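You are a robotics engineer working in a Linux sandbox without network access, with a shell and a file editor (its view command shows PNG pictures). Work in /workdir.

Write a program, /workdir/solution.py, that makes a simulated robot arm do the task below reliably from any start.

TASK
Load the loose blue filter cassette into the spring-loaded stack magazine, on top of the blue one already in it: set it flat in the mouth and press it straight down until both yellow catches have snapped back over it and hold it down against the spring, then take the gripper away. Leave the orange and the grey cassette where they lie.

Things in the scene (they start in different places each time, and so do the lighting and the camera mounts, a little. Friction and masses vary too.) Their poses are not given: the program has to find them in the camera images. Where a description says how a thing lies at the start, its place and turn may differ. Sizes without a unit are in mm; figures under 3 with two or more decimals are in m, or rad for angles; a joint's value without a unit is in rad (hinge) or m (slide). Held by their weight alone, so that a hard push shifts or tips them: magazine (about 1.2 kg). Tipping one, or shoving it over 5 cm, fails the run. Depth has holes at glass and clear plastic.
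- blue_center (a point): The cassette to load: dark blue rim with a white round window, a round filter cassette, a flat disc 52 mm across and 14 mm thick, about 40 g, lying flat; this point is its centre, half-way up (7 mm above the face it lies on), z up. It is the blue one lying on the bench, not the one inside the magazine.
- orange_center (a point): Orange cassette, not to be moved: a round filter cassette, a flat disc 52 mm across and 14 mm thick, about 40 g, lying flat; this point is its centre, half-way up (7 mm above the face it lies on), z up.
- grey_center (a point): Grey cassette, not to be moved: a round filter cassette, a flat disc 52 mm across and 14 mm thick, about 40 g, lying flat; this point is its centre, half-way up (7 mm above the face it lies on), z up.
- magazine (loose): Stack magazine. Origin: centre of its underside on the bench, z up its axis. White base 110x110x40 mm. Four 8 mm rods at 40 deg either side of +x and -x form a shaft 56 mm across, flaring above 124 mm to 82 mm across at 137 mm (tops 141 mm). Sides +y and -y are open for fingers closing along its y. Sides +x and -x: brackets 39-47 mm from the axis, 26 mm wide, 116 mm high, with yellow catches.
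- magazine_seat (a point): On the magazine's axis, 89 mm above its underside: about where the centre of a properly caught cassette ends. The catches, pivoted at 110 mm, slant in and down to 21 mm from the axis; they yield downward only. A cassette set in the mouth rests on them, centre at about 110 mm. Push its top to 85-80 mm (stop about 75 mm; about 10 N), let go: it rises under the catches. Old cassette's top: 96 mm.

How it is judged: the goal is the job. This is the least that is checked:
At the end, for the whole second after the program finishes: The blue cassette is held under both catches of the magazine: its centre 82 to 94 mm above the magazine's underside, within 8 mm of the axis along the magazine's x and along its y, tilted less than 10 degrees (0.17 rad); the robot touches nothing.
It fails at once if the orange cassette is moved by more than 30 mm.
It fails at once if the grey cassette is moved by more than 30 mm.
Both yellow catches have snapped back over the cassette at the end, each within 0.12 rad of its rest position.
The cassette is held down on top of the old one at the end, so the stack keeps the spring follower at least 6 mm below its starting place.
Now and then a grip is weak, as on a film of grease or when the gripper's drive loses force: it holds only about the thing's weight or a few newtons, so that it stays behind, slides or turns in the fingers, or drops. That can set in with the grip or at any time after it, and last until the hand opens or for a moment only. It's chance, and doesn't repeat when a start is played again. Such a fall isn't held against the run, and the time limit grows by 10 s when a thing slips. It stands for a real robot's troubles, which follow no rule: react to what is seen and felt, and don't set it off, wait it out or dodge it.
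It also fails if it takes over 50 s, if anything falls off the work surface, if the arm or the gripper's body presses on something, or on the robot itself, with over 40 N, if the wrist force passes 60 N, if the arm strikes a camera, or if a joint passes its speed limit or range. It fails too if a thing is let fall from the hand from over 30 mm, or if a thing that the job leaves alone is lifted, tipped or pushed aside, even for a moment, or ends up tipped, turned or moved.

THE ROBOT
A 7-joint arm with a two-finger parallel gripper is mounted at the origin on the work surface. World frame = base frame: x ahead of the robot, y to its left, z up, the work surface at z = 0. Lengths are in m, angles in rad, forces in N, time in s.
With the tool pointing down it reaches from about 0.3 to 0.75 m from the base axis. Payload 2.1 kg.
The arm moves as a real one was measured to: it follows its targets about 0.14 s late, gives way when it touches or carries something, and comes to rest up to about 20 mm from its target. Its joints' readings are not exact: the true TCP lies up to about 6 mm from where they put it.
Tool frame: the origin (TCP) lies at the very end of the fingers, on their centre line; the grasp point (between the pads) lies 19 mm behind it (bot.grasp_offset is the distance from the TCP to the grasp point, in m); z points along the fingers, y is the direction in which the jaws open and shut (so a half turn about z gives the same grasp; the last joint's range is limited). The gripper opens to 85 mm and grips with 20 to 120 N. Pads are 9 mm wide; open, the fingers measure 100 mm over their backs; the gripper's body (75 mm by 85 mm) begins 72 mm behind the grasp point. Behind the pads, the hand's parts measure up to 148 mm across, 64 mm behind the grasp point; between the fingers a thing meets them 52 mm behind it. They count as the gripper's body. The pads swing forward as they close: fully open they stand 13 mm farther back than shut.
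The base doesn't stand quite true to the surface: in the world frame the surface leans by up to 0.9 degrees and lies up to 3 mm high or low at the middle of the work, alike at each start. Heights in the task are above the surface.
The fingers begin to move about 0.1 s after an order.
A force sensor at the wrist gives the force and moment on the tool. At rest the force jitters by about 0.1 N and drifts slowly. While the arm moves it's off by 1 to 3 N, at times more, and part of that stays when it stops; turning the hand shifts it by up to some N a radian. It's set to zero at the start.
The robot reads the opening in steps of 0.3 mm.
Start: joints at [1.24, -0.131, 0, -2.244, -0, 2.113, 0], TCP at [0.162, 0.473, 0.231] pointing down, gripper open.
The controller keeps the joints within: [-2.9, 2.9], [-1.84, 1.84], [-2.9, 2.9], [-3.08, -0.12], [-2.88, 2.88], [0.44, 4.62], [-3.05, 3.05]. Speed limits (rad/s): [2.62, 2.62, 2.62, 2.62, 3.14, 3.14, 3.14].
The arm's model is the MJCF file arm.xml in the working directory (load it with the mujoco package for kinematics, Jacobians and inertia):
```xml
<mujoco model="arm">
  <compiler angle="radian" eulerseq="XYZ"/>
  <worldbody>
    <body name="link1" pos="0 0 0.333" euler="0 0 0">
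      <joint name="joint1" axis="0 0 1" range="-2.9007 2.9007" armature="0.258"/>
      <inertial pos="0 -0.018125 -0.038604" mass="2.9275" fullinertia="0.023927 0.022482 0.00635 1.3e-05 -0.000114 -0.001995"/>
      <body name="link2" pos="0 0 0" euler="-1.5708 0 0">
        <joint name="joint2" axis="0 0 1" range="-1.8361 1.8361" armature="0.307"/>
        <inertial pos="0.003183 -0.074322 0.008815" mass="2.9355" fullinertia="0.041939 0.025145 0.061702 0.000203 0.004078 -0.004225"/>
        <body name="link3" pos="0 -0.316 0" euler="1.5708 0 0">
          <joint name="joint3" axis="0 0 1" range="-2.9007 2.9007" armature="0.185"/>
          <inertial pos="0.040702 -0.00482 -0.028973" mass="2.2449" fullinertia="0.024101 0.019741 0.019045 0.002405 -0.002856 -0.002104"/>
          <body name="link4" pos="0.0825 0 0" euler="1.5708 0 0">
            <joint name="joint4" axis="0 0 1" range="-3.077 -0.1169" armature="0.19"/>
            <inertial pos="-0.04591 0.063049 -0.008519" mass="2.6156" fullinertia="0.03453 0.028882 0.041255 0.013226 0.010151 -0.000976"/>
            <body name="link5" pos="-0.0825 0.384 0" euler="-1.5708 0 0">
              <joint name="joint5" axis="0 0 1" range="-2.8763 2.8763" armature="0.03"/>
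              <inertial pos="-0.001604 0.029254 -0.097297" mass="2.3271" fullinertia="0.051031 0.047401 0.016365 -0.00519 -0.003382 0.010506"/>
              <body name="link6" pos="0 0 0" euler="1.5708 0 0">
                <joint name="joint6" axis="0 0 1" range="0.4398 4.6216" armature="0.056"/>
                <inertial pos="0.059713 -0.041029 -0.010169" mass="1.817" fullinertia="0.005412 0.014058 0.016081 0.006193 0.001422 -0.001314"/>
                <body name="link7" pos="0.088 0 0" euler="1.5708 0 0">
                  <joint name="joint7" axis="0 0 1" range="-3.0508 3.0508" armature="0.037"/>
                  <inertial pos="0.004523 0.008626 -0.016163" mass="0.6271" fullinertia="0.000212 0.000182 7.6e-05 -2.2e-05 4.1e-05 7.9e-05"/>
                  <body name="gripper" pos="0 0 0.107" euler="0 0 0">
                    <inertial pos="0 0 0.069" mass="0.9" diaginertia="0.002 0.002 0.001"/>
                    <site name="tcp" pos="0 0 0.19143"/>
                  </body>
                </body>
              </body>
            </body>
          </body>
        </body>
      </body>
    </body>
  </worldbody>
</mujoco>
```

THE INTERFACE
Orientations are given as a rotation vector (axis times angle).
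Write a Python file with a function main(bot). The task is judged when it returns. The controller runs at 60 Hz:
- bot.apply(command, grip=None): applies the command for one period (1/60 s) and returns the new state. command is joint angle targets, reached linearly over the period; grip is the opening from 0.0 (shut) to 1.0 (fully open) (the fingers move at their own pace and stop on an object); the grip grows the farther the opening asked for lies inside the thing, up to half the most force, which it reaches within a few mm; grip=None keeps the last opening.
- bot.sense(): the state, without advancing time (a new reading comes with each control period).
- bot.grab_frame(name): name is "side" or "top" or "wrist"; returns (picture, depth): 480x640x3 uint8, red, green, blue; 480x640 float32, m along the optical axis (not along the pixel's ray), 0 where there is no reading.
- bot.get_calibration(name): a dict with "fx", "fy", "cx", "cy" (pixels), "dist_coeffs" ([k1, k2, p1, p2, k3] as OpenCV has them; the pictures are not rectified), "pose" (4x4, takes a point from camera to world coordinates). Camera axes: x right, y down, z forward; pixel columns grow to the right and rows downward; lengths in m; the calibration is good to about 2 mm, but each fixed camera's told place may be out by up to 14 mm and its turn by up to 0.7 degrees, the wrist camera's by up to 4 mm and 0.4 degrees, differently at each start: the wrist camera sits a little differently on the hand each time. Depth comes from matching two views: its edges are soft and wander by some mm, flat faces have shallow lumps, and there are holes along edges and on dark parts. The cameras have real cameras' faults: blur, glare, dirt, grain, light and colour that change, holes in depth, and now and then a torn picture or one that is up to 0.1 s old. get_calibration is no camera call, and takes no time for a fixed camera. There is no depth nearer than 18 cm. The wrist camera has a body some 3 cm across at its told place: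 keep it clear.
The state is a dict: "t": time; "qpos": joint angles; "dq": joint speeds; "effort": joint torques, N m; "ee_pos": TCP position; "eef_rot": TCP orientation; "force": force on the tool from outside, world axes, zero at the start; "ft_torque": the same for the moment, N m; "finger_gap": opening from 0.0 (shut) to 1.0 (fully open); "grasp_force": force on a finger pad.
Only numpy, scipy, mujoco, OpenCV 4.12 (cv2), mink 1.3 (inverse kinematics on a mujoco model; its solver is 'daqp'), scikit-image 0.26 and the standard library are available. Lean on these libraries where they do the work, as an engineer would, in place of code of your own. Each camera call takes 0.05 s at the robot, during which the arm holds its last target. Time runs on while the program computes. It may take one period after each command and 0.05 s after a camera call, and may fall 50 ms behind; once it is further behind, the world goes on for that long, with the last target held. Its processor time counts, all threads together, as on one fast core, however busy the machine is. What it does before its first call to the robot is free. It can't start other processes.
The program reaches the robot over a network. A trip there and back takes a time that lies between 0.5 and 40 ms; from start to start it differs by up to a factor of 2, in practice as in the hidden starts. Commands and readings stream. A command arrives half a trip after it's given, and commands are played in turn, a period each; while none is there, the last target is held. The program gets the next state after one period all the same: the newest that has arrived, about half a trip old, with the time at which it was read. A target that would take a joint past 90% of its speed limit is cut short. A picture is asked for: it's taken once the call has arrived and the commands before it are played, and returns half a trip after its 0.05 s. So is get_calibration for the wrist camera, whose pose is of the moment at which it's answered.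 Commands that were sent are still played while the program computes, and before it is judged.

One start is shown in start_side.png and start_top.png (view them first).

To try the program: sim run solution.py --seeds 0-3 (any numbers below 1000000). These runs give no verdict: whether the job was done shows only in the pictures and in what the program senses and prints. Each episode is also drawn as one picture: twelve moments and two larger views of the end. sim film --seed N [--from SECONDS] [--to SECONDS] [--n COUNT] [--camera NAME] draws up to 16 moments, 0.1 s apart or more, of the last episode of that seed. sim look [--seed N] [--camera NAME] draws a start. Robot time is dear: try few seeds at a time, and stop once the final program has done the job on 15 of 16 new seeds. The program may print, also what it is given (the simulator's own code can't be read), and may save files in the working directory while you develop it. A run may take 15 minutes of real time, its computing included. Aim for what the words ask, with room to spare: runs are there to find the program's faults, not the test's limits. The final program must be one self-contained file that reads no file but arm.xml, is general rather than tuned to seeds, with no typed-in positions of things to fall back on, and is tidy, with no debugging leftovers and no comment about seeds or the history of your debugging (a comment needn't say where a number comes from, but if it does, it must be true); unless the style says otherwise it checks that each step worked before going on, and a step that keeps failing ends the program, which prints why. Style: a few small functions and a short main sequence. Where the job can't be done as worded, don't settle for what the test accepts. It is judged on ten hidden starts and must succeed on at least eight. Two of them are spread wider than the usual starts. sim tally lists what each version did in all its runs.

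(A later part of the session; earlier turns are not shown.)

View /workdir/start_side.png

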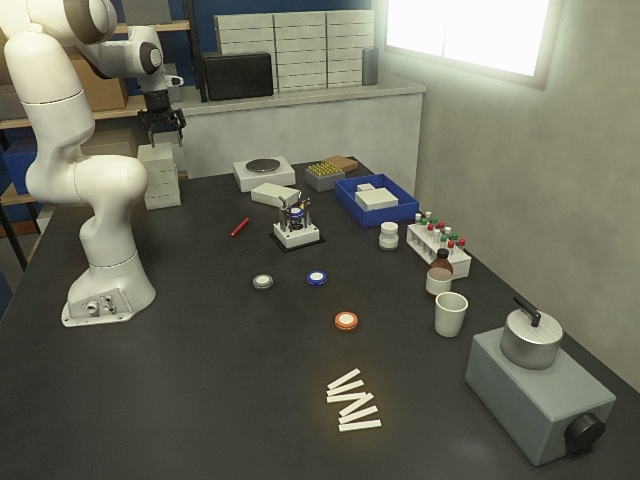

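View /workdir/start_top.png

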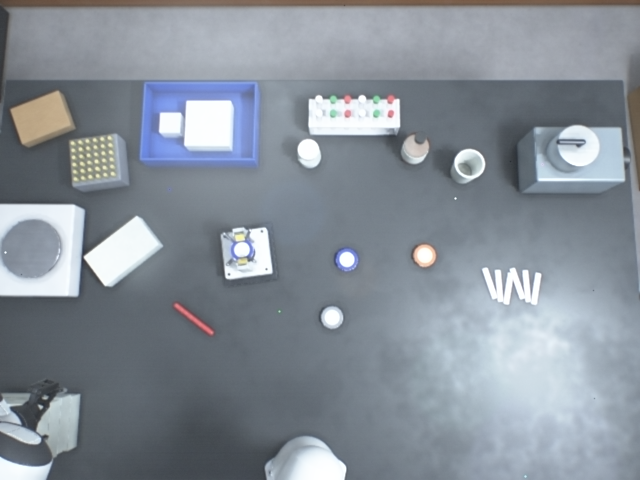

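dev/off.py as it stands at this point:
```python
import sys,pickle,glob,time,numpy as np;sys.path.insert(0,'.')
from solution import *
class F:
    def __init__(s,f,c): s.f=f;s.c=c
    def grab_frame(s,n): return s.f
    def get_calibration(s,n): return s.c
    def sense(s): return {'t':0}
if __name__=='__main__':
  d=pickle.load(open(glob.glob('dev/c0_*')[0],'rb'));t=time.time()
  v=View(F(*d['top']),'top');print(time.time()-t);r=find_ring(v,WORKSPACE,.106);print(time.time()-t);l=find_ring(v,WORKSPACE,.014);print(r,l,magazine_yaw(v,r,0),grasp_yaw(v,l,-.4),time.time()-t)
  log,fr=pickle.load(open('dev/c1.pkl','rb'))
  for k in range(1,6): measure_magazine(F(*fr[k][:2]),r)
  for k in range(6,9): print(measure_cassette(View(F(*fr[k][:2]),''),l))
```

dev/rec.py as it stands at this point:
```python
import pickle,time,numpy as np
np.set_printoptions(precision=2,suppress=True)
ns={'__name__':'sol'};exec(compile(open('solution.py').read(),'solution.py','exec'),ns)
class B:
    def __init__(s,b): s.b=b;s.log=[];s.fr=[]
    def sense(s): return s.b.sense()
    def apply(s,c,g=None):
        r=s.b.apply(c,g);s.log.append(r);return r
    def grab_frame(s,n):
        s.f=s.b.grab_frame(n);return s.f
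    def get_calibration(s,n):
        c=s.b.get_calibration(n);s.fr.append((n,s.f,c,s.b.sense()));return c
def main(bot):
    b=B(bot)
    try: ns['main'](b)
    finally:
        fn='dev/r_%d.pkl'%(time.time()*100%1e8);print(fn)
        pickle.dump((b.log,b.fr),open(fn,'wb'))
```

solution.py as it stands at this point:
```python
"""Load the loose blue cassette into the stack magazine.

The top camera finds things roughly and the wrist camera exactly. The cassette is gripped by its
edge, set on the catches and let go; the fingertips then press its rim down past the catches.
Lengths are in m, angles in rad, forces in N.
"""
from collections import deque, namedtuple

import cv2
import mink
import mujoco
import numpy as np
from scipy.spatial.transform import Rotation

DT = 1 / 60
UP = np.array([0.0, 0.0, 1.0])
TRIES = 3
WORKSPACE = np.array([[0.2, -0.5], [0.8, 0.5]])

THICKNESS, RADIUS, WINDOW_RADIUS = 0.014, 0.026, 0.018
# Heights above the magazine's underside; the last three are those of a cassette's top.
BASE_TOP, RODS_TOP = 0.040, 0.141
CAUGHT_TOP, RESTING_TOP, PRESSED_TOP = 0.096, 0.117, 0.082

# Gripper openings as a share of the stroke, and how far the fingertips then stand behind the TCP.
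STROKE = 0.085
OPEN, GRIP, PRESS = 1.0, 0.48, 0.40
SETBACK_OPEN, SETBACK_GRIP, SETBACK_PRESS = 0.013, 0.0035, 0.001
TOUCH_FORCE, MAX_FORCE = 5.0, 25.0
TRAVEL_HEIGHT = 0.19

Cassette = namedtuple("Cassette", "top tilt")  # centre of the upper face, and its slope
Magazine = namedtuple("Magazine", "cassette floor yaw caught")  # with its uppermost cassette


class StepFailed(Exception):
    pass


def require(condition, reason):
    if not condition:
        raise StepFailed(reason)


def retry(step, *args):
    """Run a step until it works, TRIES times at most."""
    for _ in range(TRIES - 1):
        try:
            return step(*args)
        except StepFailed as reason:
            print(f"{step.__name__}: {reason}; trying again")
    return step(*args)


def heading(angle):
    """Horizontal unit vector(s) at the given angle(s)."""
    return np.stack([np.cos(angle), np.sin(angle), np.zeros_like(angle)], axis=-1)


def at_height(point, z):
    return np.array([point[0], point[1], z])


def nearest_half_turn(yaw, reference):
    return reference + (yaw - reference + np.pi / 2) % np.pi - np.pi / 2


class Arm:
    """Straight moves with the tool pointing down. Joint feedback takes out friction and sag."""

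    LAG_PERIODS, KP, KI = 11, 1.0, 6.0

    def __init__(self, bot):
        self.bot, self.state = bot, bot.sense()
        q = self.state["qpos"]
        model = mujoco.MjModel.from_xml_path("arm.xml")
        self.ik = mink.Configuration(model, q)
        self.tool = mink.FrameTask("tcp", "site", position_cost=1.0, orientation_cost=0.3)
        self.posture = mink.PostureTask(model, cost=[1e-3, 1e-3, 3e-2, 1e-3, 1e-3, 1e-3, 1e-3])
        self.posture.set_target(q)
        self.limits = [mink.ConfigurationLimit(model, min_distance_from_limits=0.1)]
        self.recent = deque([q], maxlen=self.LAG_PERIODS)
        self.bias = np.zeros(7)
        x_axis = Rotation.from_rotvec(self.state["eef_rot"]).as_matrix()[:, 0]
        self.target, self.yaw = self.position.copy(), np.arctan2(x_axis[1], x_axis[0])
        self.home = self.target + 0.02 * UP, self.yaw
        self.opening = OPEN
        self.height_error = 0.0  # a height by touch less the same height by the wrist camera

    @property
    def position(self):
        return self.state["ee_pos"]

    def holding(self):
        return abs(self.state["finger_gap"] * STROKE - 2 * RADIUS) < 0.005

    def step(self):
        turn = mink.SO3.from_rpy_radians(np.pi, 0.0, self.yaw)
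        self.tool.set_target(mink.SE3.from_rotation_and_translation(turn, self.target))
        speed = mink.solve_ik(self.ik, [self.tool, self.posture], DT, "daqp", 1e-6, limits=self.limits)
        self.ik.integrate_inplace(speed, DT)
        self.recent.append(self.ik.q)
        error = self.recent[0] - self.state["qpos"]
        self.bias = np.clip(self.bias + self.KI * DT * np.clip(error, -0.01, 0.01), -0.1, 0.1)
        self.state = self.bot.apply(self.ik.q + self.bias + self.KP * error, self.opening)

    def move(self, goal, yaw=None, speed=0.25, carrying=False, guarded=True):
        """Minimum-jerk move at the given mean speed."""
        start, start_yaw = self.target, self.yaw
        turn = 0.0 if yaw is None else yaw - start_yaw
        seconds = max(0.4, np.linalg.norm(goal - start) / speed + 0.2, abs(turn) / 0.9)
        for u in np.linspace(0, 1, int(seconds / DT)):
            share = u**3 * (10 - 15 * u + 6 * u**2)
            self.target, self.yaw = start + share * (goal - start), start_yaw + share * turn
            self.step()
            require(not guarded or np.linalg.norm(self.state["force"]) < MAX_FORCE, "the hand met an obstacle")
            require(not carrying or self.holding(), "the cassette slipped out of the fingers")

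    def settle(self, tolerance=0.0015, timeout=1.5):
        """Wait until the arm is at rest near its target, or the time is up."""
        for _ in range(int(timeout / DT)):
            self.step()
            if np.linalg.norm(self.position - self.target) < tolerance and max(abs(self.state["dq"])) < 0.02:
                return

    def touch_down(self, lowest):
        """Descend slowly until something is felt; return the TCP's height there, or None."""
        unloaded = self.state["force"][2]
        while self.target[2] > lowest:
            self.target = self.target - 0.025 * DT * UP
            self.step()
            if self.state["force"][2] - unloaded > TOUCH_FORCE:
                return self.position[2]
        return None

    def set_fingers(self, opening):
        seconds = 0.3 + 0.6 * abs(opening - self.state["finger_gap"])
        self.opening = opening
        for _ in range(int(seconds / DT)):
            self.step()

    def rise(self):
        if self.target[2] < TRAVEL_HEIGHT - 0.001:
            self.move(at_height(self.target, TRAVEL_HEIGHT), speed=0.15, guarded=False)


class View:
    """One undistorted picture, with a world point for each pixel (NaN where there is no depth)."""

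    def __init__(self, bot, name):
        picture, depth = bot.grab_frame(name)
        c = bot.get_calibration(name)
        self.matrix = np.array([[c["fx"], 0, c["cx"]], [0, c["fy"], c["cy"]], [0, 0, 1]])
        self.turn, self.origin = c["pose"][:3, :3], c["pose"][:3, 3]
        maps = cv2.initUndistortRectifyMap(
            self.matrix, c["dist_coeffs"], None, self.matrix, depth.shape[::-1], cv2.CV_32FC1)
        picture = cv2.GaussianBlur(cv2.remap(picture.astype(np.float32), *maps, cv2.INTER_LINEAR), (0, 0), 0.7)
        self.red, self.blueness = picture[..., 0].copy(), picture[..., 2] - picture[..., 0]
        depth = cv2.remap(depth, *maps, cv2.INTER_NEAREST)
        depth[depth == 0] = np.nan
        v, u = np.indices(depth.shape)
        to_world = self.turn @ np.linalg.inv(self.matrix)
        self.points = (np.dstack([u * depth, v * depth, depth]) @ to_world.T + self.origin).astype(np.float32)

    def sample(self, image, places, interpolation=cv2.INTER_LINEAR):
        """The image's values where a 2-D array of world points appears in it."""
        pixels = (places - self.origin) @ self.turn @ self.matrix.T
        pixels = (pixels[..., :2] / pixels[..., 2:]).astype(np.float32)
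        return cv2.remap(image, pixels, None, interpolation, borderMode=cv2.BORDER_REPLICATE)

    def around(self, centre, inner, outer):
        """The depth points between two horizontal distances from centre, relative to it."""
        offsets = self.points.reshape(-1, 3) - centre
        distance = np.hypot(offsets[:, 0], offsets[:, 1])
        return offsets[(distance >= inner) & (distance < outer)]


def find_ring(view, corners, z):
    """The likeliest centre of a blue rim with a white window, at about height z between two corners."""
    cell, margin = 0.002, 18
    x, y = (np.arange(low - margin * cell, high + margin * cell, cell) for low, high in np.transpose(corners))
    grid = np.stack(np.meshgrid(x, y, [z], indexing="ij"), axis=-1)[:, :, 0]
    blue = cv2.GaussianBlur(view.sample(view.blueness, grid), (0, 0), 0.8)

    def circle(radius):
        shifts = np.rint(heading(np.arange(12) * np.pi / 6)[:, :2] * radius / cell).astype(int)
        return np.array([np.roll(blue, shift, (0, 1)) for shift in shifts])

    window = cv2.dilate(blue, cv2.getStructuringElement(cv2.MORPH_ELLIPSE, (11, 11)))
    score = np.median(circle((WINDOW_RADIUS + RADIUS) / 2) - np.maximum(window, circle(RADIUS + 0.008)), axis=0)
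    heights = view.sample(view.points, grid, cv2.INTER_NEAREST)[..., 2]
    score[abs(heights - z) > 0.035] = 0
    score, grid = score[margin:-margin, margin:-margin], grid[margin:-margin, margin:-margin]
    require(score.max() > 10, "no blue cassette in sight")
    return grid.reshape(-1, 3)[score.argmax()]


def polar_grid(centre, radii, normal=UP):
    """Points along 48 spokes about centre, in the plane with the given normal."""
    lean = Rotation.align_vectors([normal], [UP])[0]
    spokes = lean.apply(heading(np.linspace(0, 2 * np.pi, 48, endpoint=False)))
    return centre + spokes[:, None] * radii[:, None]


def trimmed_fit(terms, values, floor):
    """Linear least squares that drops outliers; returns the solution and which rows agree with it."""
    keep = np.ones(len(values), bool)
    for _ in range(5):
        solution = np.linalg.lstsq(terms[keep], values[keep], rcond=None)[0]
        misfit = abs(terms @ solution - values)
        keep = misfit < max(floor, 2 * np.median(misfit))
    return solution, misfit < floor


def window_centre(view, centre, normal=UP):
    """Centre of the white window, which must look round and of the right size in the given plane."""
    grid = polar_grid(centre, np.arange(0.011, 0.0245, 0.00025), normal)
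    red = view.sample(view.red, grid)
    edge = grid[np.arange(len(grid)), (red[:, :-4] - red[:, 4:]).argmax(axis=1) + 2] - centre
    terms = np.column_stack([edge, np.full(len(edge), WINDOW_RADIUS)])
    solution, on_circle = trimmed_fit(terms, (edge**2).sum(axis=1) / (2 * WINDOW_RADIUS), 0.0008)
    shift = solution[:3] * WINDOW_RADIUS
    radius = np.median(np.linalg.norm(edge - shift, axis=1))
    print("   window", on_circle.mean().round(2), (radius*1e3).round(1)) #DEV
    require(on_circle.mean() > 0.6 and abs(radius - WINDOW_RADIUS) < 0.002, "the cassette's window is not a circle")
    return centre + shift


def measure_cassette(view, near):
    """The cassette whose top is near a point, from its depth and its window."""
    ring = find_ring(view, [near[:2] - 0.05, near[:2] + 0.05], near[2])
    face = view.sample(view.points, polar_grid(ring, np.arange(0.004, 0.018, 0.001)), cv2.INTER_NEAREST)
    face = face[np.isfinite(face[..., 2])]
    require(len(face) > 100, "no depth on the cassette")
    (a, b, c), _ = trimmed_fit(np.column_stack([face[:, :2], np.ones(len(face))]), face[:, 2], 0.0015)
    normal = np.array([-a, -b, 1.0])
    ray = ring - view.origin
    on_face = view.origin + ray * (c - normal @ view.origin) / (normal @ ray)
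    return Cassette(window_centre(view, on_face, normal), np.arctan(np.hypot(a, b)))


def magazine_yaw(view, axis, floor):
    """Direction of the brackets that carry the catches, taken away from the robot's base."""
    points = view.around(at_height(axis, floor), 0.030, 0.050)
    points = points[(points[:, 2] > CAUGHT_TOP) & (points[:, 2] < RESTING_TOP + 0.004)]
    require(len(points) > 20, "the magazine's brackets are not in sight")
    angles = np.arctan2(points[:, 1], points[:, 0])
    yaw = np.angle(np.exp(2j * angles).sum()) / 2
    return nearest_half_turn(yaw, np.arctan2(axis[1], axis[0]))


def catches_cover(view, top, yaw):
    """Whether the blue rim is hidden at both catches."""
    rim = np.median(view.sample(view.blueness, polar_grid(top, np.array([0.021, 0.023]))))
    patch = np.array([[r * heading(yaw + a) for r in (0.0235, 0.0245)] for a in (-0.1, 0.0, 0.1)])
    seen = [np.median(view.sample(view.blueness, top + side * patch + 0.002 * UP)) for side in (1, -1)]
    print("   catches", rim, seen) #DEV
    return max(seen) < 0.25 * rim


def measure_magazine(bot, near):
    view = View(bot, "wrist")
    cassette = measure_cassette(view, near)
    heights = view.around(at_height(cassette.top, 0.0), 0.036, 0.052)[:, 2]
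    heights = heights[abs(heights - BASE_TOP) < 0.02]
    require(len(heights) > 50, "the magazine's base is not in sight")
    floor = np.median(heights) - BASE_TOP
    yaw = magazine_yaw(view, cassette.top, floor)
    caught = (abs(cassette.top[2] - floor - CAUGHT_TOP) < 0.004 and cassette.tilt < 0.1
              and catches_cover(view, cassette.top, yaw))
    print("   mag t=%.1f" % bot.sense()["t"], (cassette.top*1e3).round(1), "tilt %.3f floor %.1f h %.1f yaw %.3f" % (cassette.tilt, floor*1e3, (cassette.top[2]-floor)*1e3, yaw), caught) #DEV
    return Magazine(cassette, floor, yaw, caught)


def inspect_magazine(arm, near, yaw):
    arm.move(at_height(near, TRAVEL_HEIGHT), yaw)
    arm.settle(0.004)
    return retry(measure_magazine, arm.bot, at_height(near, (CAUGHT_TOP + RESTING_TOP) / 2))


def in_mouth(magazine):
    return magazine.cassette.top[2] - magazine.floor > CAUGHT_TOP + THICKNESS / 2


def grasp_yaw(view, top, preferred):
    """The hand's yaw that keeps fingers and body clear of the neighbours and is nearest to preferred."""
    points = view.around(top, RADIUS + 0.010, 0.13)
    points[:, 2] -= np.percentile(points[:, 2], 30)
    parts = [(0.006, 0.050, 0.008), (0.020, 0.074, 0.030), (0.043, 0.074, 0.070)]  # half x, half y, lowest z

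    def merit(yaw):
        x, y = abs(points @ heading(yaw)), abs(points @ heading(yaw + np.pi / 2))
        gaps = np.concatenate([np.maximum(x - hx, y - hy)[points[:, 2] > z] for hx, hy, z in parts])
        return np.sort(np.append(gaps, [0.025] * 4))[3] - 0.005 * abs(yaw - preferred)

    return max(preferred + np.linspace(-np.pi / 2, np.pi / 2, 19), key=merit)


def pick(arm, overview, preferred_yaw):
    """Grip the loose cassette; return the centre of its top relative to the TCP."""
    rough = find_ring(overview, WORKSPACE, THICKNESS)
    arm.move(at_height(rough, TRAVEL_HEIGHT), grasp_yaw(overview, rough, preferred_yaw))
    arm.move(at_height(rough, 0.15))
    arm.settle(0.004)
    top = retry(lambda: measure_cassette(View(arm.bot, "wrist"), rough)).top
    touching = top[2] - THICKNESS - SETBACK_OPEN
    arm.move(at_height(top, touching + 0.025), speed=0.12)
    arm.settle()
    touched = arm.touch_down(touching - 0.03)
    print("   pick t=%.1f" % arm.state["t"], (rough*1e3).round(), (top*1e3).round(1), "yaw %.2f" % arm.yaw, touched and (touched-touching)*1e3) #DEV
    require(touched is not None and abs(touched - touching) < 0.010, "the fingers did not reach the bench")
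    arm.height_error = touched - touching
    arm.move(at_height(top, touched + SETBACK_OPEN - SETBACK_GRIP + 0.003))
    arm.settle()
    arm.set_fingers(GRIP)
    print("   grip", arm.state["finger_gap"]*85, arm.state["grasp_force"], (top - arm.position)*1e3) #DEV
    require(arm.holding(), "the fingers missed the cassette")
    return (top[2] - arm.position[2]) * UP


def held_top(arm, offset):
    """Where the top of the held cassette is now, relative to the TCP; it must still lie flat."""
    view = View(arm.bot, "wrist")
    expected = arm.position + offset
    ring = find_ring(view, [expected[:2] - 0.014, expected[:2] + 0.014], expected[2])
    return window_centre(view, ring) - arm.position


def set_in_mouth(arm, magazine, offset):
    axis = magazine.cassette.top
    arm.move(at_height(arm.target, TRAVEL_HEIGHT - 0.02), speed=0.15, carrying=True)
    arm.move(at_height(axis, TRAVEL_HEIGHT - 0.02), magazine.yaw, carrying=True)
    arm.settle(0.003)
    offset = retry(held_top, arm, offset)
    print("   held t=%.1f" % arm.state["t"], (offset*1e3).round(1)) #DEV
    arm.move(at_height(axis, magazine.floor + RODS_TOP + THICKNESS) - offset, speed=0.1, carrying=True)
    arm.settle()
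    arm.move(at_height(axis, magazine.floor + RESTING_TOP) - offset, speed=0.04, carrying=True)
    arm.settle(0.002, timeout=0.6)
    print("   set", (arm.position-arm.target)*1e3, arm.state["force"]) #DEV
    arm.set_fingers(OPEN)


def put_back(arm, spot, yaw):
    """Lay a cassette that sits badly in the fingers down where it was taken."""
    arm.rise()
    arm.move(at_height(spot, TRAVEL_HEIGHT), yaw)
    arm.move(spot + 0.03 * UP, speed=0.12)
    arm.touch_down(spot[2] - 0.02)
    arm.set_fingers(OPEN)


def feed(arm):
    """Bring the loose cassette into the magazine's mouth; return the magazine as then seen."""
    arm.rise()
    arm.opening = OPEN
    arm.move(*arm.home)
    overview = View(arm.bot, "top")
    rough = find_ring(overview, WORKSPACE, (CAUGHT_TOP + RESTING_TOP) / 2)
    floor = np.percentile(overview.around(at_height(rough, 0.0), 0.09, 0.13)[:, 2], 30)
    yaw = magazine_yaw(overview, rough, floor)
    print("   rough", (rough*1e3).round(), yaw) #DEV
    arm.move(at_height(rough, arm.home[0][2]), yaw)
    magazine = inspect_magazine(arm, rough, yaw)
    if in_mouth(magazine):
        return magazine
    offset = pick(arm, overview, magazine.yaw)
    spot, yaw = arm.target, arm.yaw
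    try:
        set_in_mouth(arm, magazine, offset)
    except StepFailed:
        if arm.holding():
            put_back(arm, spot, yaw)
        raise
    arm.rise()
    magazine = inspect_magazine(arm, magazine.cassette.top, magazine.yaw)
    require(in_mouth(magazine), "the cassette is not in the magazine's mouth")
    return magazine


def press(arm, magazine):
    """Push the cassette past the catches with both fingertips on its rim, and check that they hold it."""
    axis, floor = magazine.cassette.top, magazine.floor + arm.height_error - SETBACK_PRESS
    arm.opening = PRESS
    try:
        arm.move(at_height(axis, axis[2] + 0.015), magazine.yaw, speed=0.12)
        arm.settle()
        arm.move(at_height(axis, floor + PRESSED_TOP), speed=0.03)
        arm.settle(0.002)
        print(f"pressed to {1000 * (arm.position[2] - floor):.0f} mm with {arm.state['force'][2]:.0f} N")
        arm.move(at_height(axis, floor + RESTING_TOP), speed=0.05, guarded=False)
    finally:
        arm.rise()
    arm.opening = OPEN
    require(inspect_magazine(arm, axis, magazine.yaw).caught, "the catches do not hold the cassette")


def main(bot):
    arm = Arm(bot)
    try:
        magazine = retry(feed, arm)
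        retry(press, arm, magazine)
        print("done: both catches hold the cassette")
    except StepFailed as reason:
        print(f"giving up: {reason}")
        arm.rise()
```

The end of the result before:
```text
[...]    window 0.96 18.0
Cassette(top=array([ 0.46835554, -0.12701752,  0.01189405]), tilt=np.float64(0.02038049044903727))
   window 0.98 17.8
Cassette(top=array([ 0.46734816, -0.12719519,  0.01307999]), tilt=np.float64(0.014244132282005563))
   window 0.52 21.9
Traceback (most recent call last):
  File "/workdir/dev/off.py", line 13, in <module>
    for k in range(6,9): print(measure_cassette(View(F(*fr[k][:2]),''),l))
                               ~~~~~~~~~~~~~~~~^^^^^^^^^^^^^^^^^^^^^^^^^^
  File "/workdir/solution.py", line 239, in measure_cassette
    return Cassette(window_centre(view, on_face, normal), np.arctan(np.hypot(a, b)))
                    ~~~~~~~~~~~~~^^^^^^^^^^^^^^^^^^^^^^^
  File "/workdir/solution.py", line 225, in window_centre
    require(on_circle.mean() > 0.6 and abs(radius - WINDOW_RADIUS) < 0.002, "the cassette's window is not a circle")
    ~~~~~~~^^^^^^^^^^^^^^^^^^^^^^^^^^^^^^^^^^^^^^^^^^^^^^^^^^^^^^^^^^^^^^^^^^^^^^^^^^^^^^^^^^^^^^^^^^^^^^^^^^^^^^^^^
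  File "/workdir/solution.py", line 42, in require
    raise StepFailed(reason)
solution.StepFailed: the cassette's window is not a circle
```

```bash
cd /workdir; python - <<'E'
s=open('solution.py').read()
s=s.replace("self.red, self.blueness = picture[..., 0].copy(), picture[..., 2] - picture[..., 0]","self.blueness = picture[..., 2] - picture[..., 0]")
s=s.replace("red = view.sample(view.red, grid)","blue = view.sample(view.blueness, grid)").replace("(red[:, :-4] - red[:, 4:])","(blue[:, 4:] - blue[:, :-4])")
open('solution.py','w').write(s)
E
python dev/off.py | tail -12; sim run dev/rec.py --seeds 0
```

```text
   window 0.94 17.4
   catches 110.942764 [np.float32(-50.95403), np.float32(-122.90079)]
   mag t=0.0 [582.  113.6  97.7] tilt 0.015 floor 1.5 h 96.2 yaw -0.434 True
   window 1.0 17.5
   catches 109.09533 [np.float32(-27.070705), np.float32(-114.602295)]
   mag t=0.0 [580.3 114.8  97.6] tilt 0.013 floor 1.1 h 96.4 yaw -0.471 True
   window 1.0 17.9
Cassette(top=array([ 0.46839566, -0.1269474 ,  0.01189548]), tilt=np.float64(0.02038049044903727))
   window 1.0 17.8
Cassette(top=array([ 0.46735112, -0.12721144,  0.01307993]), tilt=np.float64(0.014244132282005563))
   window 0.88 18.2
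Cassette(top=array([ 0.46872713, -0.13005669,  0.01270175]), tilt=np.float64(0.013192994755937075))
seed 0: ran (26.06 s, 0.14 s of it while the program computed)
  peaks (forces smoothed over 0.04 s; joint_speed as a share of its limit): {'wrist_N': 18.5, 'joint_speed': 0.73}
  printed:
       rough [588. 116. 107.] -0.5052988924810737
       window 0.98 17.4
       catches 104.0027 [np.float32(-47.475853), np.float32(-119.35878)]
       mag t=4.0 [580.9 113.   96.5] tilt 0.011 floor 0.4 h 96.1 yaw -0.396 True
       window 1.0 18.0
       pick t=9.4 [ 476. -124.   14.] [ 465.9 -126.3   12.3] yaw 0.83 -1.611579096834464
       grip 47.72540983606557 61.74548774957657 [ 1.49 -0.33 14.72]
       window 1.0 17.9
       held t=14.6 [ 0.6  2.7 14.7]
       set [ 0.57 -0.26  1.42] [ 1.24 -2.01  0.1 ]
       window 1.0 17.7
       mag t=18.9 [580.9 112.7 120.2] tilt 0.012 floor 1.6 h 118.6 yaw -0.414 False
    pressed to 83 mm with 7 N
       window 0.96 17.6
       catches 107.69671 [np.float32(-51.959747), np.float32(-91.59743)]
       mag t=24.8 [583.6 112.4  98.9] tilt 0.014 floor 1.5 h 97.4 yaw -0.412 True
    done: both catches hold the cassette
    dev/r_21752791.pkl
seed 0 drawn, picture: /workdir/pics/film_3_0.png
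1 run
```

View /workdir/pics/film_3_0.png

```bash
cd /workdir; cat > dev/show.py <<'E'
import pickle,sys,numpy as np,cv2
np.set_printoptions(precision=1,suppress=True,linewidth=170)
log,fr=pickle.load(open(sys.argv[1],'rb'))
if len(sys.argv)>2:
  a,b,k=float(sys.argv[2]),float(sys.argv[3]),int(sys.argv[4])
  for l in log[::k]:
    if a<l['t']<b: print('%.2f'%l['t'],l['ee_pos']*1e3,l['force'],'%.1f %.1f'%(l['finger_gap']*85,l['grasp_force']))
im=[f[1][0][...,::-1] for f in fr]
while len(im)%3: im.append(im[0]*0)
cv2.imwrite('dev/m.png',np.vstack([np.hstack(im[i:i+3]) for i in range(0,len(im),3)]))
E
python dev/show.py dev/r_21752791.pkl 7.5 25 8
```

View /workdir/dev/m.png

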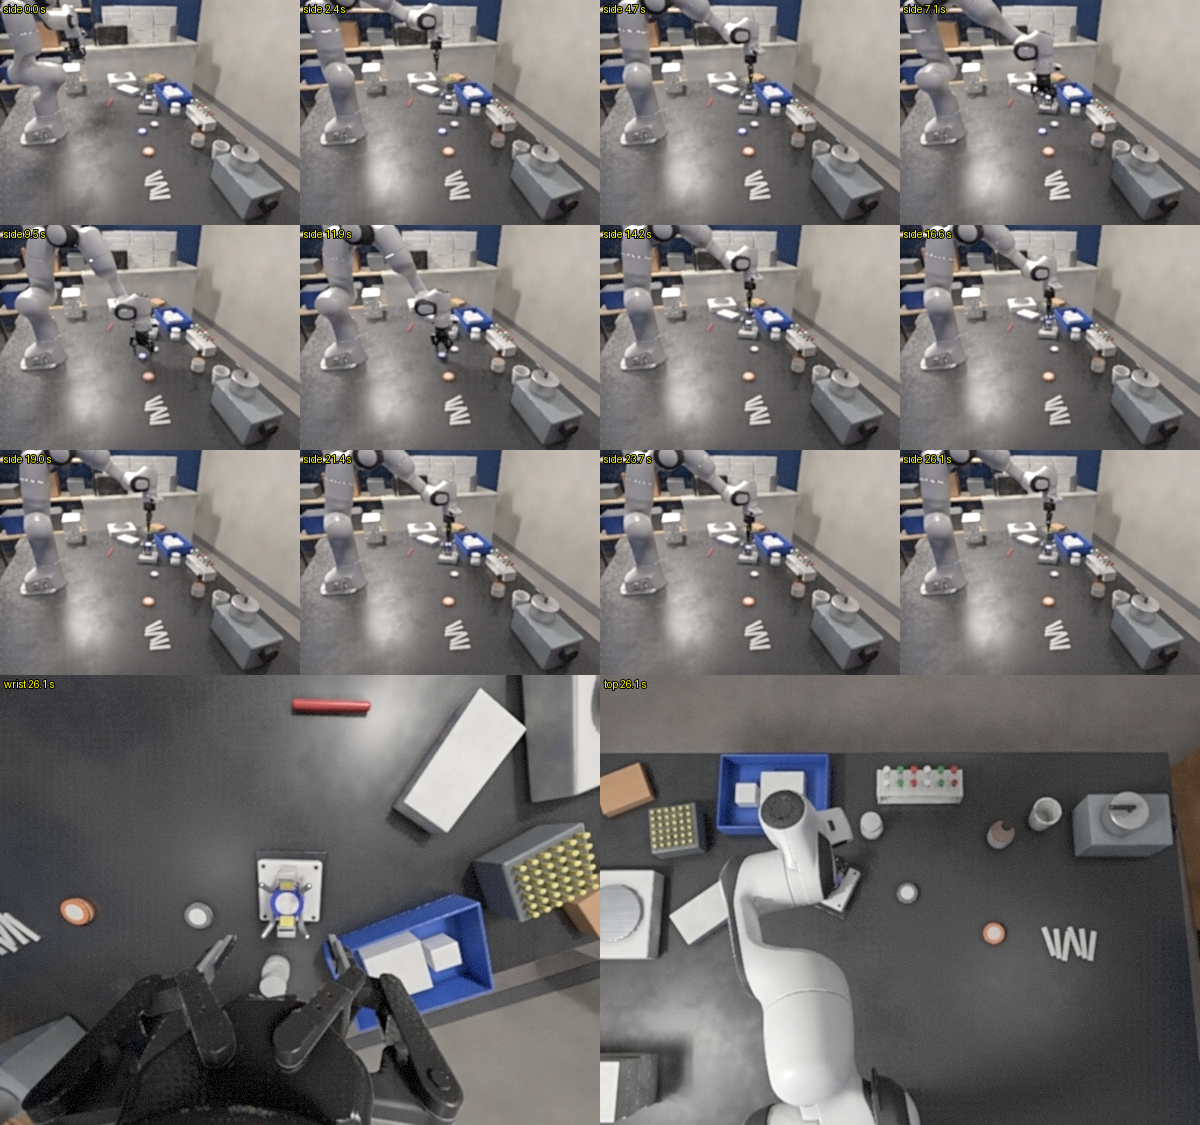

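```text
7.56 [ 471.1 -125.1   83.5] [ 0.9  0.2 -0.2] 85.1 0.0
7.69 [ 470.1 -125.8   56.3] [ 0.2  0.2 -0. ] 85.1 0.0
7.83 [ 468.1 -125.9   33.8] [ 0.6  0.3 -0.9] 85.1 0.0
7.96 [ 466.7 -125.9   18.8] [ 0.1  0.  -0.7] 85.1 0.0
8.09 [ 466.5 -126.    11.7] [ 0.4  0.2 -0.3] 85.1 0.0
8.22 [ 466.6 -126.2   10.5] [ 0.6 -0.2  0.5] 85.1 0.0
8.36 [ 466.9 -126.3   10.5] [ 0.5 -0.4  0.3] 85.1 0.0
8.49 [ 466.2 -126.3    9.1] [ 0.6 -0.1  0.5] 85.1 0.0
8.62 [ 465.2 -126.1    4.4] [ 0.5 -0.8 -0.1] 85.1 0.0
8.76 [ 464.2 -125.8   -1.6] [ 1.1  0.2 -0.1] 85.1 0.0
8.89 [ 463.8 -125.7   -5.3] [ 0.3 -0.2 -0.1] 85.1 0.0
9.03 [ 464.2 -125.9   -6.6] [ 0.3 -0.3  0.3] 85.1 0.0
9.16 [ 465.  -126.1   -8.6] [ 0.7 -0.1  0.4] 85.1 0.0
9.29 [ 465.2 -126.2  -13.3] [ 0.8 -0.2 -0.1] 85.1 0.0
9.43 [ 465.9 -126.4  -15.8] [ 0.4 -0.1  0.6] 85.1 0.0
9.56 [ 466.4 -126.5  -16.1] [-4.2  1.4  8.8] 85.1 4.1
9.69 [ 466.4 -126.5  -16. ] [-3.6  1.2  8.1] 85.1 4.1
9.82 [ 467.3 -126.8  -15.5] [ 0.5 -0.2 -0.5] 85.1 0.0
9.96 [ 469.  -127.2  -12. ] [ 0.6 -0.4 -0.1] 85.1 0.0
10.09 [ 468.5 -127.1   -8.6] [ 0.5 -0.   0.5] 85.1 0.0
10.22 [ 467.3 -126.8   -8.5] [0.3 0.1 0.3] 85.1 0.0
10.36 [ 465.1 -126.2   -9.6] [ 0.5 -0.4 -0.1] 85.1 0.0
10.49 [ 464.7 -126.1   -9.1] [ 0.4 -0.3 -0.2] 85.1 0.0
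10.62 [ 465.1 -126.2   -7.1] [ 0.6 -0.2  0.2] 85.1 0.0
10.76 [ 465.1 -126.2   -5.4] [ 0.3 -0.4  0.3] 85.1 0.0
10.89 [ 465.3 -126.2   -4.5] [ 0.4 -0.2  0.4] 85.1 0.0
11.03 [ 465.3 -126.2   -4.4] [ 0.4  0.  -0. ] 72.8 0.0
11.16 [ 465.4 -126.3   -4.4] [ 0.2 -0.2  0.2] 52.9 0.2
11.29 [ 466.  -126.4   -1.6] [ 0.3 -0.3 -0.1] 47.7 61.7
11.43 [ 464.4 -126.    -2.4] [ 0.5 -0.5 -1.1] 47.7 61.7
11.56 [ 463.5 -125.8   -2.9] [ 0.5 -0.3 -0.4] 47.7 61.8
11.69 [ 463.5 -125.8   -2.9] [ 0.3 -0.1 -0.4] 47.7 61.8
11.82 [ 464.6 -126.1   -1.1] [ 0.1 -0.2 -1.3] 47.7 61.8
11.96 [ 466.3 -126.5   11.5] [ 1.2 -0.4 -2.5] 47.7 61.8
12.09 [ 467.6 -126.8   39.7] [ 1.6 -0.  -1.5] 47.7 61.8
12.22 [ 466.1 -126.4   75.1] [ 0.6 -0.3  0.2] 47.7 61.8
12.36 [ 463.3 -125.6  108.7] [ 0.9  0.6 -0.7] 47.7 61.8
12.49 [ 462.1 -125.3  136.7] [-0.2  1.   0.1] 47.7 61.8
12.62 [ 463.7 -125.7  157.1] [ 0.3 -0.   0.4] 47.7 61.8
12.76 [ 465.1 -126.1  167.2] [ 0.4 -0.1  0.5] 47.7 61.8
12.89 [ 465.2 -126.1  169. ] [ 0.4 -0.2 -0.4] 47.7 61.8
13.03 [ 465.1 -126.   168.9] [ 0.5 -0.7 -0.8] 47.7 61.8
13.16 [ 467.5 -121.3  170. ] [ 0.3 -1.9 -0.4] 47.7 61.8
13.29 [476.2 -99.6 173.2] [ 0.2 -1.8 -1.3] 47.7 61.8
13.43 [492.1 -61.9 175.3] [0.8 0.2 0.8] 47.7 61.8
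13.56 [512.5 -19.6 174.4] [ 0.2 -0.4 -0.6] 47.7 61.8
13.69 [534.5  21.7 172.4] [ 1.2 -0.3 -0.7] 47.7 61.8
13.82 [554.9  61.8 170.8] [ 0.3 -1.  -0.8] 47.7 61.8
13.96 [570.4  93.8 169.3] [-0.  -0.3  0.7] 47.7 61.8
14.09 [579.9 109.6 168.3] [ 0.9  0.1 -0.1] 47.7 61.8
14.22 [583.7 110.8 168.9] [ 1.4 -1.1 -0.7] 47.7 61.8
14.36 [584.2 109.7 169.3] [ 0.9 -2.  -0.6] 47.7 61.8
14.49 [583.8 111.9 169.3] [ 1.1 -1.5 -0.6] 47.7 61.8
14.69 [583.5 113.8 169.5] [ 1.  -1.7 -0.7] 47.7 61.8
14.82 [583.6 113.8 170. ] [ 1.  -1.5 -0.4] 47.7 61.8
14.96 [581.8 113.2 168. ] [ 1.  -1.4  0.3] 47.7 61.8
15.09 [579.  111.8 159.2] [ 0.5 -1.1  0.4] 47.7 61.8
15.22 [575.5 110.2 144.9] [ 0.6 -1.3 -1.1] 47.7 61.8
15.36 [576.9 109.4 136.7] [ 1.3 -1.9 -1.8] 47.7 61.8
15.49 [579.6 109.5 138.6] [ 0.7 -1.5 -0.5] 47.7 61.8
15.62 [583.  110.2 141.6] [ 1.8 -1.3 -0. ] 47.7 61.8
15.76 [582.2 110.  141.4] [ 1.6 -1.5 -0.6] 47.7 61.8
15.89 [581.4 110.1 141.2] [ 1.2 -1.6 -0.7] 47.7 61.8
16.02 [581.1 110.5 141.2] [ 1.2 -1.6 -0.5] 47.7 61.8
16.16 [580.9 110.5 141.1] [ 1.1 -1.2 -0.5] 47.7 61.8
16.29 [579.5 109.8 139.4] [ 1.2 -1.9 -0.1] 47.7 61.8
16.43 [577.6 109.5 133.3] [ 0.4 -2.  -0. ] 47.7 61.8
16.56 [579.1 110.1 123. ] [ 1.1 -1.6 -0.1] 47.7 61.9
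16.69 [579.8 110.2 112.5] [ 0.7 -1.  -0.9] 47.7 61.8
16.82 [580.  109.9 105.7] [ 1.3 -1.4 -0.7] 47.7 61.8
16.96 [580.7 110.  104.1] [ 1.3 -2.  -0.1] 47.7 61.9
17.09 [580.8 110.  103.9] [ 1.3 -1.9  0.9] 47.7 61.9
17.23 [580. 110. 103.] [ 1.  -1.8 -0. ] 64.9 0.0
17.36 [579.8 110.2 102.6] [ 0.9 -1.8  0.1] 84.3 0.0
17.49 [579.9 110.2 102.7] [ 1.  -1.8 -0. ] 85.1 0.0
17.62 [579.9 110.3 102.7] [ 1.  -1.8 -0.2] 85.1 0.0
17.76 [579.9 110.3 102.7] [ 0.9 -1.8  0.1] 85.1 0.0
17.89 [581.8 110.6 105.5] [ 1.2 -0.8 -1.5] 85.1 0.0
18.02 [583.2 110.9 124.3] [ 0.5 -1.6 -2.2] 85.1 0.0
18.16 [583.7 111.  160.6] [ 1.  -1.8 -0.1] 85.1 0.0
18.29 [580.1 110.5 190.2] [ 1.3 -1.8  2.6] 85.1 0.0
18.43 [577.6 110.  196.1] [ 0.7 -1.5  1.1] 85.1 0.0
18.56 [576.6 109.8 191. ] [ 0.2 -1.5  0.2] 85.1 0.0
18.69 [578.  110.3 188.8] [ 0.8 -1.6 -0.6] 85.1 0.0
18.82 [580.8 112.  190.8] [ 1.1 -1.1  0.1] 85.1 0.0
19.02 [581.3 112.9 191.3] [ 1.  -1.9 -0.2] 85.1 0.0
19.16 [581.  112.8 189.6] [ 0.8 -1.7  0.4] 70.4 0.0
19.29 [580.1 112.7 183.9] [ 0.4 -1.8  0.5] 50.5 0.0
19.43 [582.5 113.3 167.8] [ 1.4 -1.3  0.7] 34.1 0.0
19.56 [580.6 113.2 142.2] [ 1.2 -2.  -1.2] 34.1 0.0
19.69 [580.1 113.2 127.9] [ 1.  -1.7 -2. ] 34.1 0.0
19.82 [581.8 113.2 130. ] [ 0.6 -1.8 -0.5] 34.1 0.0
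19.96 [583.3 113.3 134.6] [ 1.  -1.7  0.7] 34.1 0.0
20.09 [583.5 113.5 135.5] [ 1.1 -1.5  0.1] 34.1 0.0
20.23 [582.4 113.3 134.5] [ 0.7 -1.5 -0.1] 34.1 0.0
20.36 [581.8 113.  134. ] [ 0.9 -1.5  0.1] 34.1 0.0
20.49 [581.7 112.9 134. ] [ 0.9 -1.7 -0.2] 34.1 0.0
20.62 [581.5 113.  134.4] [ 1.1 -1.5 -0.2] 34.1 0.0
20.76 [581.5 113.  134.9] [ 1.4 -1.6  0. ] 34.1 0.0
20.89 [580.7 112.8 134.2] [ 1.2 -1.9  0.1] 34.1 0.0
21.02 [578.6 112.4 132.3] [ 0.9 -1.4  0. ] 34.1 0.0
21.16 [577.4 112.1 130. ] [ 1.2 -1.7  0.2] 34.1 0.0
21.29 [577.6 112.2 125.6] [ 0.9 -1.1  0.2] 34.1 0.0
21.43 [578.9 112.4 117.7] [ 1.2 -1.1  0.3] 34.1 0.2
21.56 [580.  112.4 112. ] [ 0.5 -2.   3.2] 34.1 1.5
21.69 [581.6 112.4 106.8] [-0.8 -2.   5.8] 34.1 2.5
21.82 [581.7 112.5  98.1] [ 1.  -2.5  5.5] 34.1 2.8
21.96 [581.8 112.5  90.6] [ 0.6 -2.   5.4] 34.1 2.8
22.09 [581.8 112.5  86.5] [ 0.4 -2.5  6.2] 34.1 3.1
22.23 [581.7 112.5  85. ] [ 0.6 -2.4  6.4] 34.1 3.2
22.36 [581.7 112.5  83.6] [ 0.8 -2.1  6.7] 34.1 3.3
22.49 [581.7 112.5  81.9] [ 1.1 -2.2  6.7] 34.1 3.4
22.62 [581.6 112.5  81.2] [ 1.6 -2.5  6.8] 34.1 3.4
22.76 [581.6 112.5  81.2] [ 1.2 -2.3  7. ] 34.1 3.4
22.89 [581.7 112.5  81.3] [ 1.1 -2.5  6.9] 34.1 3.4
23.02 [581.8 112.6  84.5] [-0.  -2.7  5.1] 34.1 3.1
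23.16 [581.8 112.6  96.3] [-0.  -2.3  3.2] 34.1 1.5
23.29 [580.7 113.5 106.8] [ 1.  -1.3  0.7] 34.1 0.0
23.43 [579.8 113.9 111.5] [ 1.1 -1.7  0.3] 34.1 0.0
23.56 [580.2 114.  113.6] [ 1.3 -1.5 -0. ] 34.1 0.0
23.69 [580.8 114.1 117.4] [-0.  -1.8 -0.7] 34.1 0.0
23.82 [581.3 114.2 131.4] [ 2.2 -1.5 -1.1] 34.1 0.0
23.96 [581.6 113.9 160.2] [ 2.5 -1.6 -0.4] 34.1 0.0
24.09 [580.2 112.9 189.8] [ 0.7 -1.3  1.8] 34.1 0.0
24.23 [578.5 112.4 199.2] [ 1.7 -1.4  1.5] 36.5 0.0
24.36 [577.3 112.1 194. ] [ 0.6 -1.5  0.1] 56.2 0.0
24.49 [577.5 112.2 190. ] [ 0.8 -1.7 -0.3] 76.1 0.0
24.62 [579.8 112.6 191.6] [ 1.3 -1.4  0.4] 85.1 0.0
```

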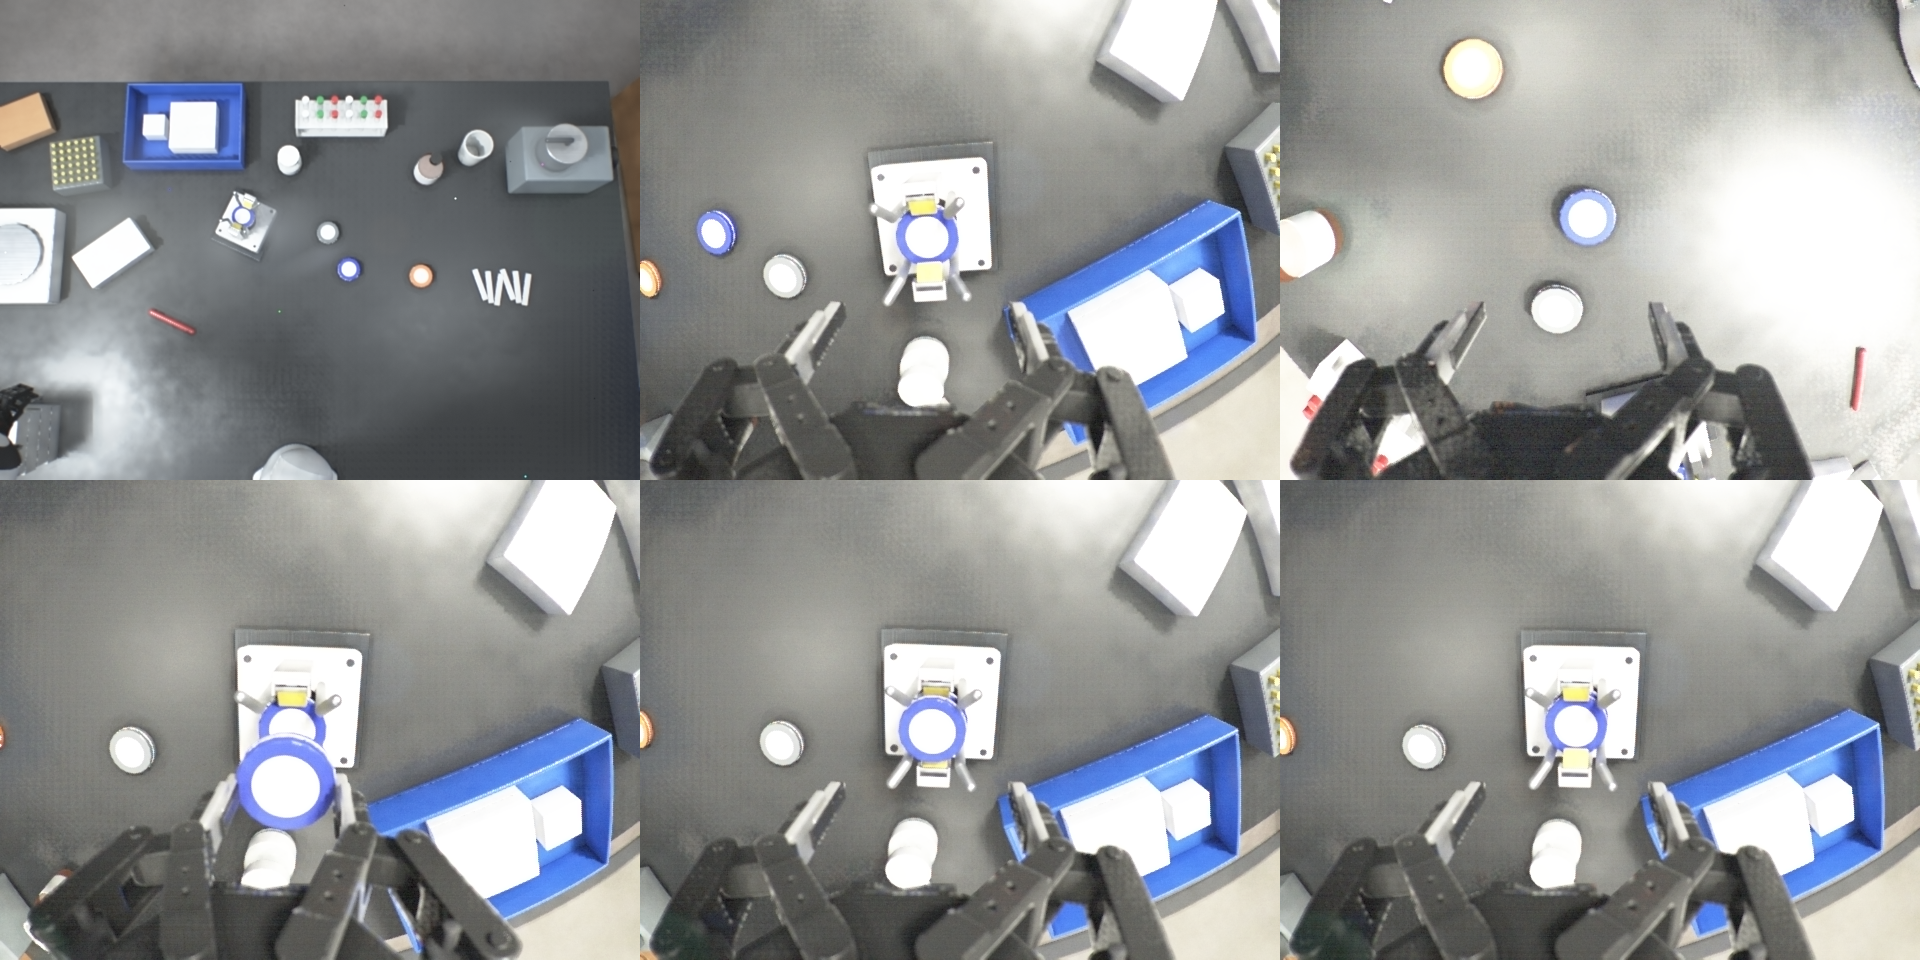

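```bash
cd /workdir; python dev/show.py dev/r_21752791.pkl 9.38 9.65 1;  python dev/show.py dev/r_21752791.pkl 11.05 11.45 1; python dev/show.py dev/r_21752791.pkl 21.4 22.2 2
python - <<'E'
import pickle,numpy as np
log,fr=pickle.load(open('dev/r_21752791.pkl','rb'))
dq=np.array([l['dq'] for l in log]);t=np.array([l['t'] for l in log]);print(abs(dq).max(0),t[abs(dq).argmax(0)])
E
```

```text
9.39 [ 465.5 -126.2  -15.9] [-2.6  0.8  2.1] 85.1 0.9
9.41 [ 465.6 -126.3  -15.8] [0.  0.1 1.7] 85.1 0.0
9.43 [ 465.9 -126.4  -15.8] [ 0.4 -0.1  0.6] 85.1 0.0
9.44 [ 466.1 -126.4  -15.8] [ 0.5 -0.1  0.9] 85.1 0.0
9.46 [ 466.2 -126.5  -16. ] [ 0.5 -0.2  1. ] 85.1 0.2
9.47 [ 466.3 -126.5  -16.1] [-5.8  1.5 20.9] 85.1 11.3
9.49 [ 466.4 -126.5  -16.1] [-4.9  0.9  8.3] 85.1 3.6
9.51 [ 466.4 -126.5  -16.1] [-4.7  1.5 12.2] 85.1 6.7
9.53 [ 466.4 -126.5  -16.1] [-4.2  1.1  8.4] 85.1 3.8
9.54 [ 466.4 -126.5  -16.1] [-4.6  1.4 11.9] 85.1 6.4
9.56 [ 466.4 -126.5  -16.1] [-4.2  1.4  8.8] 85.1 4.1
9.57 [ 466.4 -126.5  -16.1] [-4.5  1.4 11.5] 85.1 6.2
9.59 [ 466.4 -126.5  -16.1] [-4.2  1.1  8.9] 85.1 4.3
9.61 [ 466.4 -126.5  -16.1] [-4.5  1.2 11.4] 85.1 6.0
9.62 [ 466.4 -126.5  -16.1] [-4.2  1.3  9.4] 85.1 4.4
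9.64 [ 466.4 -126.5  -16.1] [-4.4  1.1 11.2] 85.1 5.8
11.06 [ 465.3 -126.2   -4.4] [ 0.6 -0.3 -0.2] 67.9 0.0
11.07 [ 465.3 -126.2   -4.4] [ 0.3 -0.  -0.2] 65.5 0.0
11.09 [ 465.3 -126.2   -4.4] [ 0.5  0.1 -0. ] 63.0 0.0
11.11 [ 465.3 -126.2   -4.4] [ 0.3 -0.  -0.2] 60.5 0.0
11.12 [ 465.3 -126.2   -4.4] [ 0.5 -0.1 -0.2] 58.1 0.0
11.14 [ 465.3 -126.2   -4.4] [ 1.  -0.6  0.5] 55.4 0.1
11.16 [ 465.4 -126.3   -4.4] [ 0.2 -0.2  0.2] 52.9 0.2
11.18 [ 465.4 -126.3   -4.3] [-4.4  1.4 16.3] 50.7 15.2
11.19 [ 465.5 -126.3   -3.8] [-3.9  1.7  9.2] 48.5 50.0
11.21 [ 465.5 -126.3   -3.2] [-0.1  0.4 -0.4] 48.0 62.3
11.22 [ 465.6 -126.3   -2.7] [ 0.5 -0.1 -0. ] 47.7 61.8
11.24 [ 465.7 -126.4   -2.3] [ 0.5  0.  -0.2] 47.7 61.7
11.26 [ 465.8 -126.4   -1.9] [ 0.3 -0.4  0.1] 47.7 61.7
11.28 [ 465.9 -126.4   -1.7] [ 0.1 -0.1  0.1] 47.7 61.7
11.29 [ 466.  -126.4   -1.6] [ 0.3 -0.3 -0.1] 47.7 61.7
11.31 [ 465.9 -126.4   -1.6] [ 0.4 -0.3 -0.2] 47.7 61.7
11.32 [ 465.9 -126.4   -1.6] [ 0.4 -0.2 -0.8] 47.7 61.7
11.34 [ 465.7 -126.3   -1.7] [ 0.4 -0.  -0.6] 47.7 61.7
11.36 [ 465.5 -126.3   -1.8] [ 0.3 -0.3 -0.4] 47.7 61.7
11.38 [ 465.2 -126.2   -2. ] [ 0.4 -0.5 -0.9] 47.7 61.7
11.39 [ 464.9 -126.1   -2.1] [ 0.3 -0.2 -0.4] 47.7 61.7
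11.41 [ 464.7 -126.1   -2.3] [ 0.6 -0.5 -0.9] 47.7 61.7
11.43 [ 464.4 -126.    -2.4] [ 0.5 -0.5 -1.1] 47.7 61.7
11.44 [ 464.2 -125.9   -2.5] [ 0.3 -0.4 -1. ] 47.7 61.7
21.43 [578.9 112.4 117.7] [ 1.2 -1.1  0.3] 34.1 0.2
21.46 [579.4 112.5 115.6] [-0.4 -1.5  4.3] 34.1 2.7
21.49 [579.7 112.5 114. ] [-1.  -2.   5.6] 34.1 3.3
21.52 [579.9 112.4 112.9] [-0.9 -1.6  5.4] 34.1 3.0
21.56 [580.  112.4 112. ] [ 0.5 -2.   3.2] 34.1 1.5
21.59 [580.3 112.4 111.1] [-0.3 -1.5  3.7] 34.1 1.8
21.62 [580.4 112.5 109.9] [ 0.7 -2.1  3.7] 34.1 1.8
21.66 [580.9 112.6 108.4] [ 1.  -2.6  3.2] 34.1 1.5
21.69 [581.6 112.4 106.8] [-0.8 -2.   5.8] 34.1 2.5
21.73 [581.8 112.3 104.8] [-0.1 -1.2  5.5] 34.1 2.3
21.76 [581.7 112.4 102.6] [ 0.5 -1.6  5.6] 34.1 2.5
21.79 [581.7 112.5 100.3] [ 0.5 -2.3  5.6] 34.1 2.7
21.82 [581.7 112.5  98.1] [ 1.  -2.5  5.5] 34.1 2.8
21.86 [581.7 112.5  96. ] [ 0.5 -2.7  6.2] 34.1 3.0
21.89 [581.7 112.5  94. ] [ 0.2 -2.3  5.4] 34.1 2.9
21.93 [581.7 112.5  92.2] [ 1.1 -2.3  6. ] 34.1 2.7
21.96 [581.8 112.5  90.6] [ 0.6 -2.   5.4] 34.1 2.8
21.99 [581.8 112.5  89.2] [ 0.4 -2.6  5.8] 34.1 2.9
22.02 [581.8 112.5  88.1] [ 0.3 -2.3  5.8] 34.1 3.0
22.06 [581.8 112.5  87.2] [ 0.3 -2.4  6. ] 34.1 3.0
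22.09 [581.8 112.5  86.5] [ 0.4 -2.5  6.2] 34.1 3.1
22.12 [581.8 112.5  86. ] [ 0.3 -2.6  6.2] 34.1 3.1
22.16 [581.8 112.5  85.6] [ 0.3 -2.3  6.1] 34.1 3.1
22.19 [581.8 112.5  85.3] [ 0.6 -2.3  6.2] 34.1 3.2
[0.89999108 0.6767336  0.03140768 0.65328406 0.01790746 0.66465563
 2.2961207 ] [ 1.8417 12.1917 14.1583 13.7583  9.4083 12.1583 13.5917]
```

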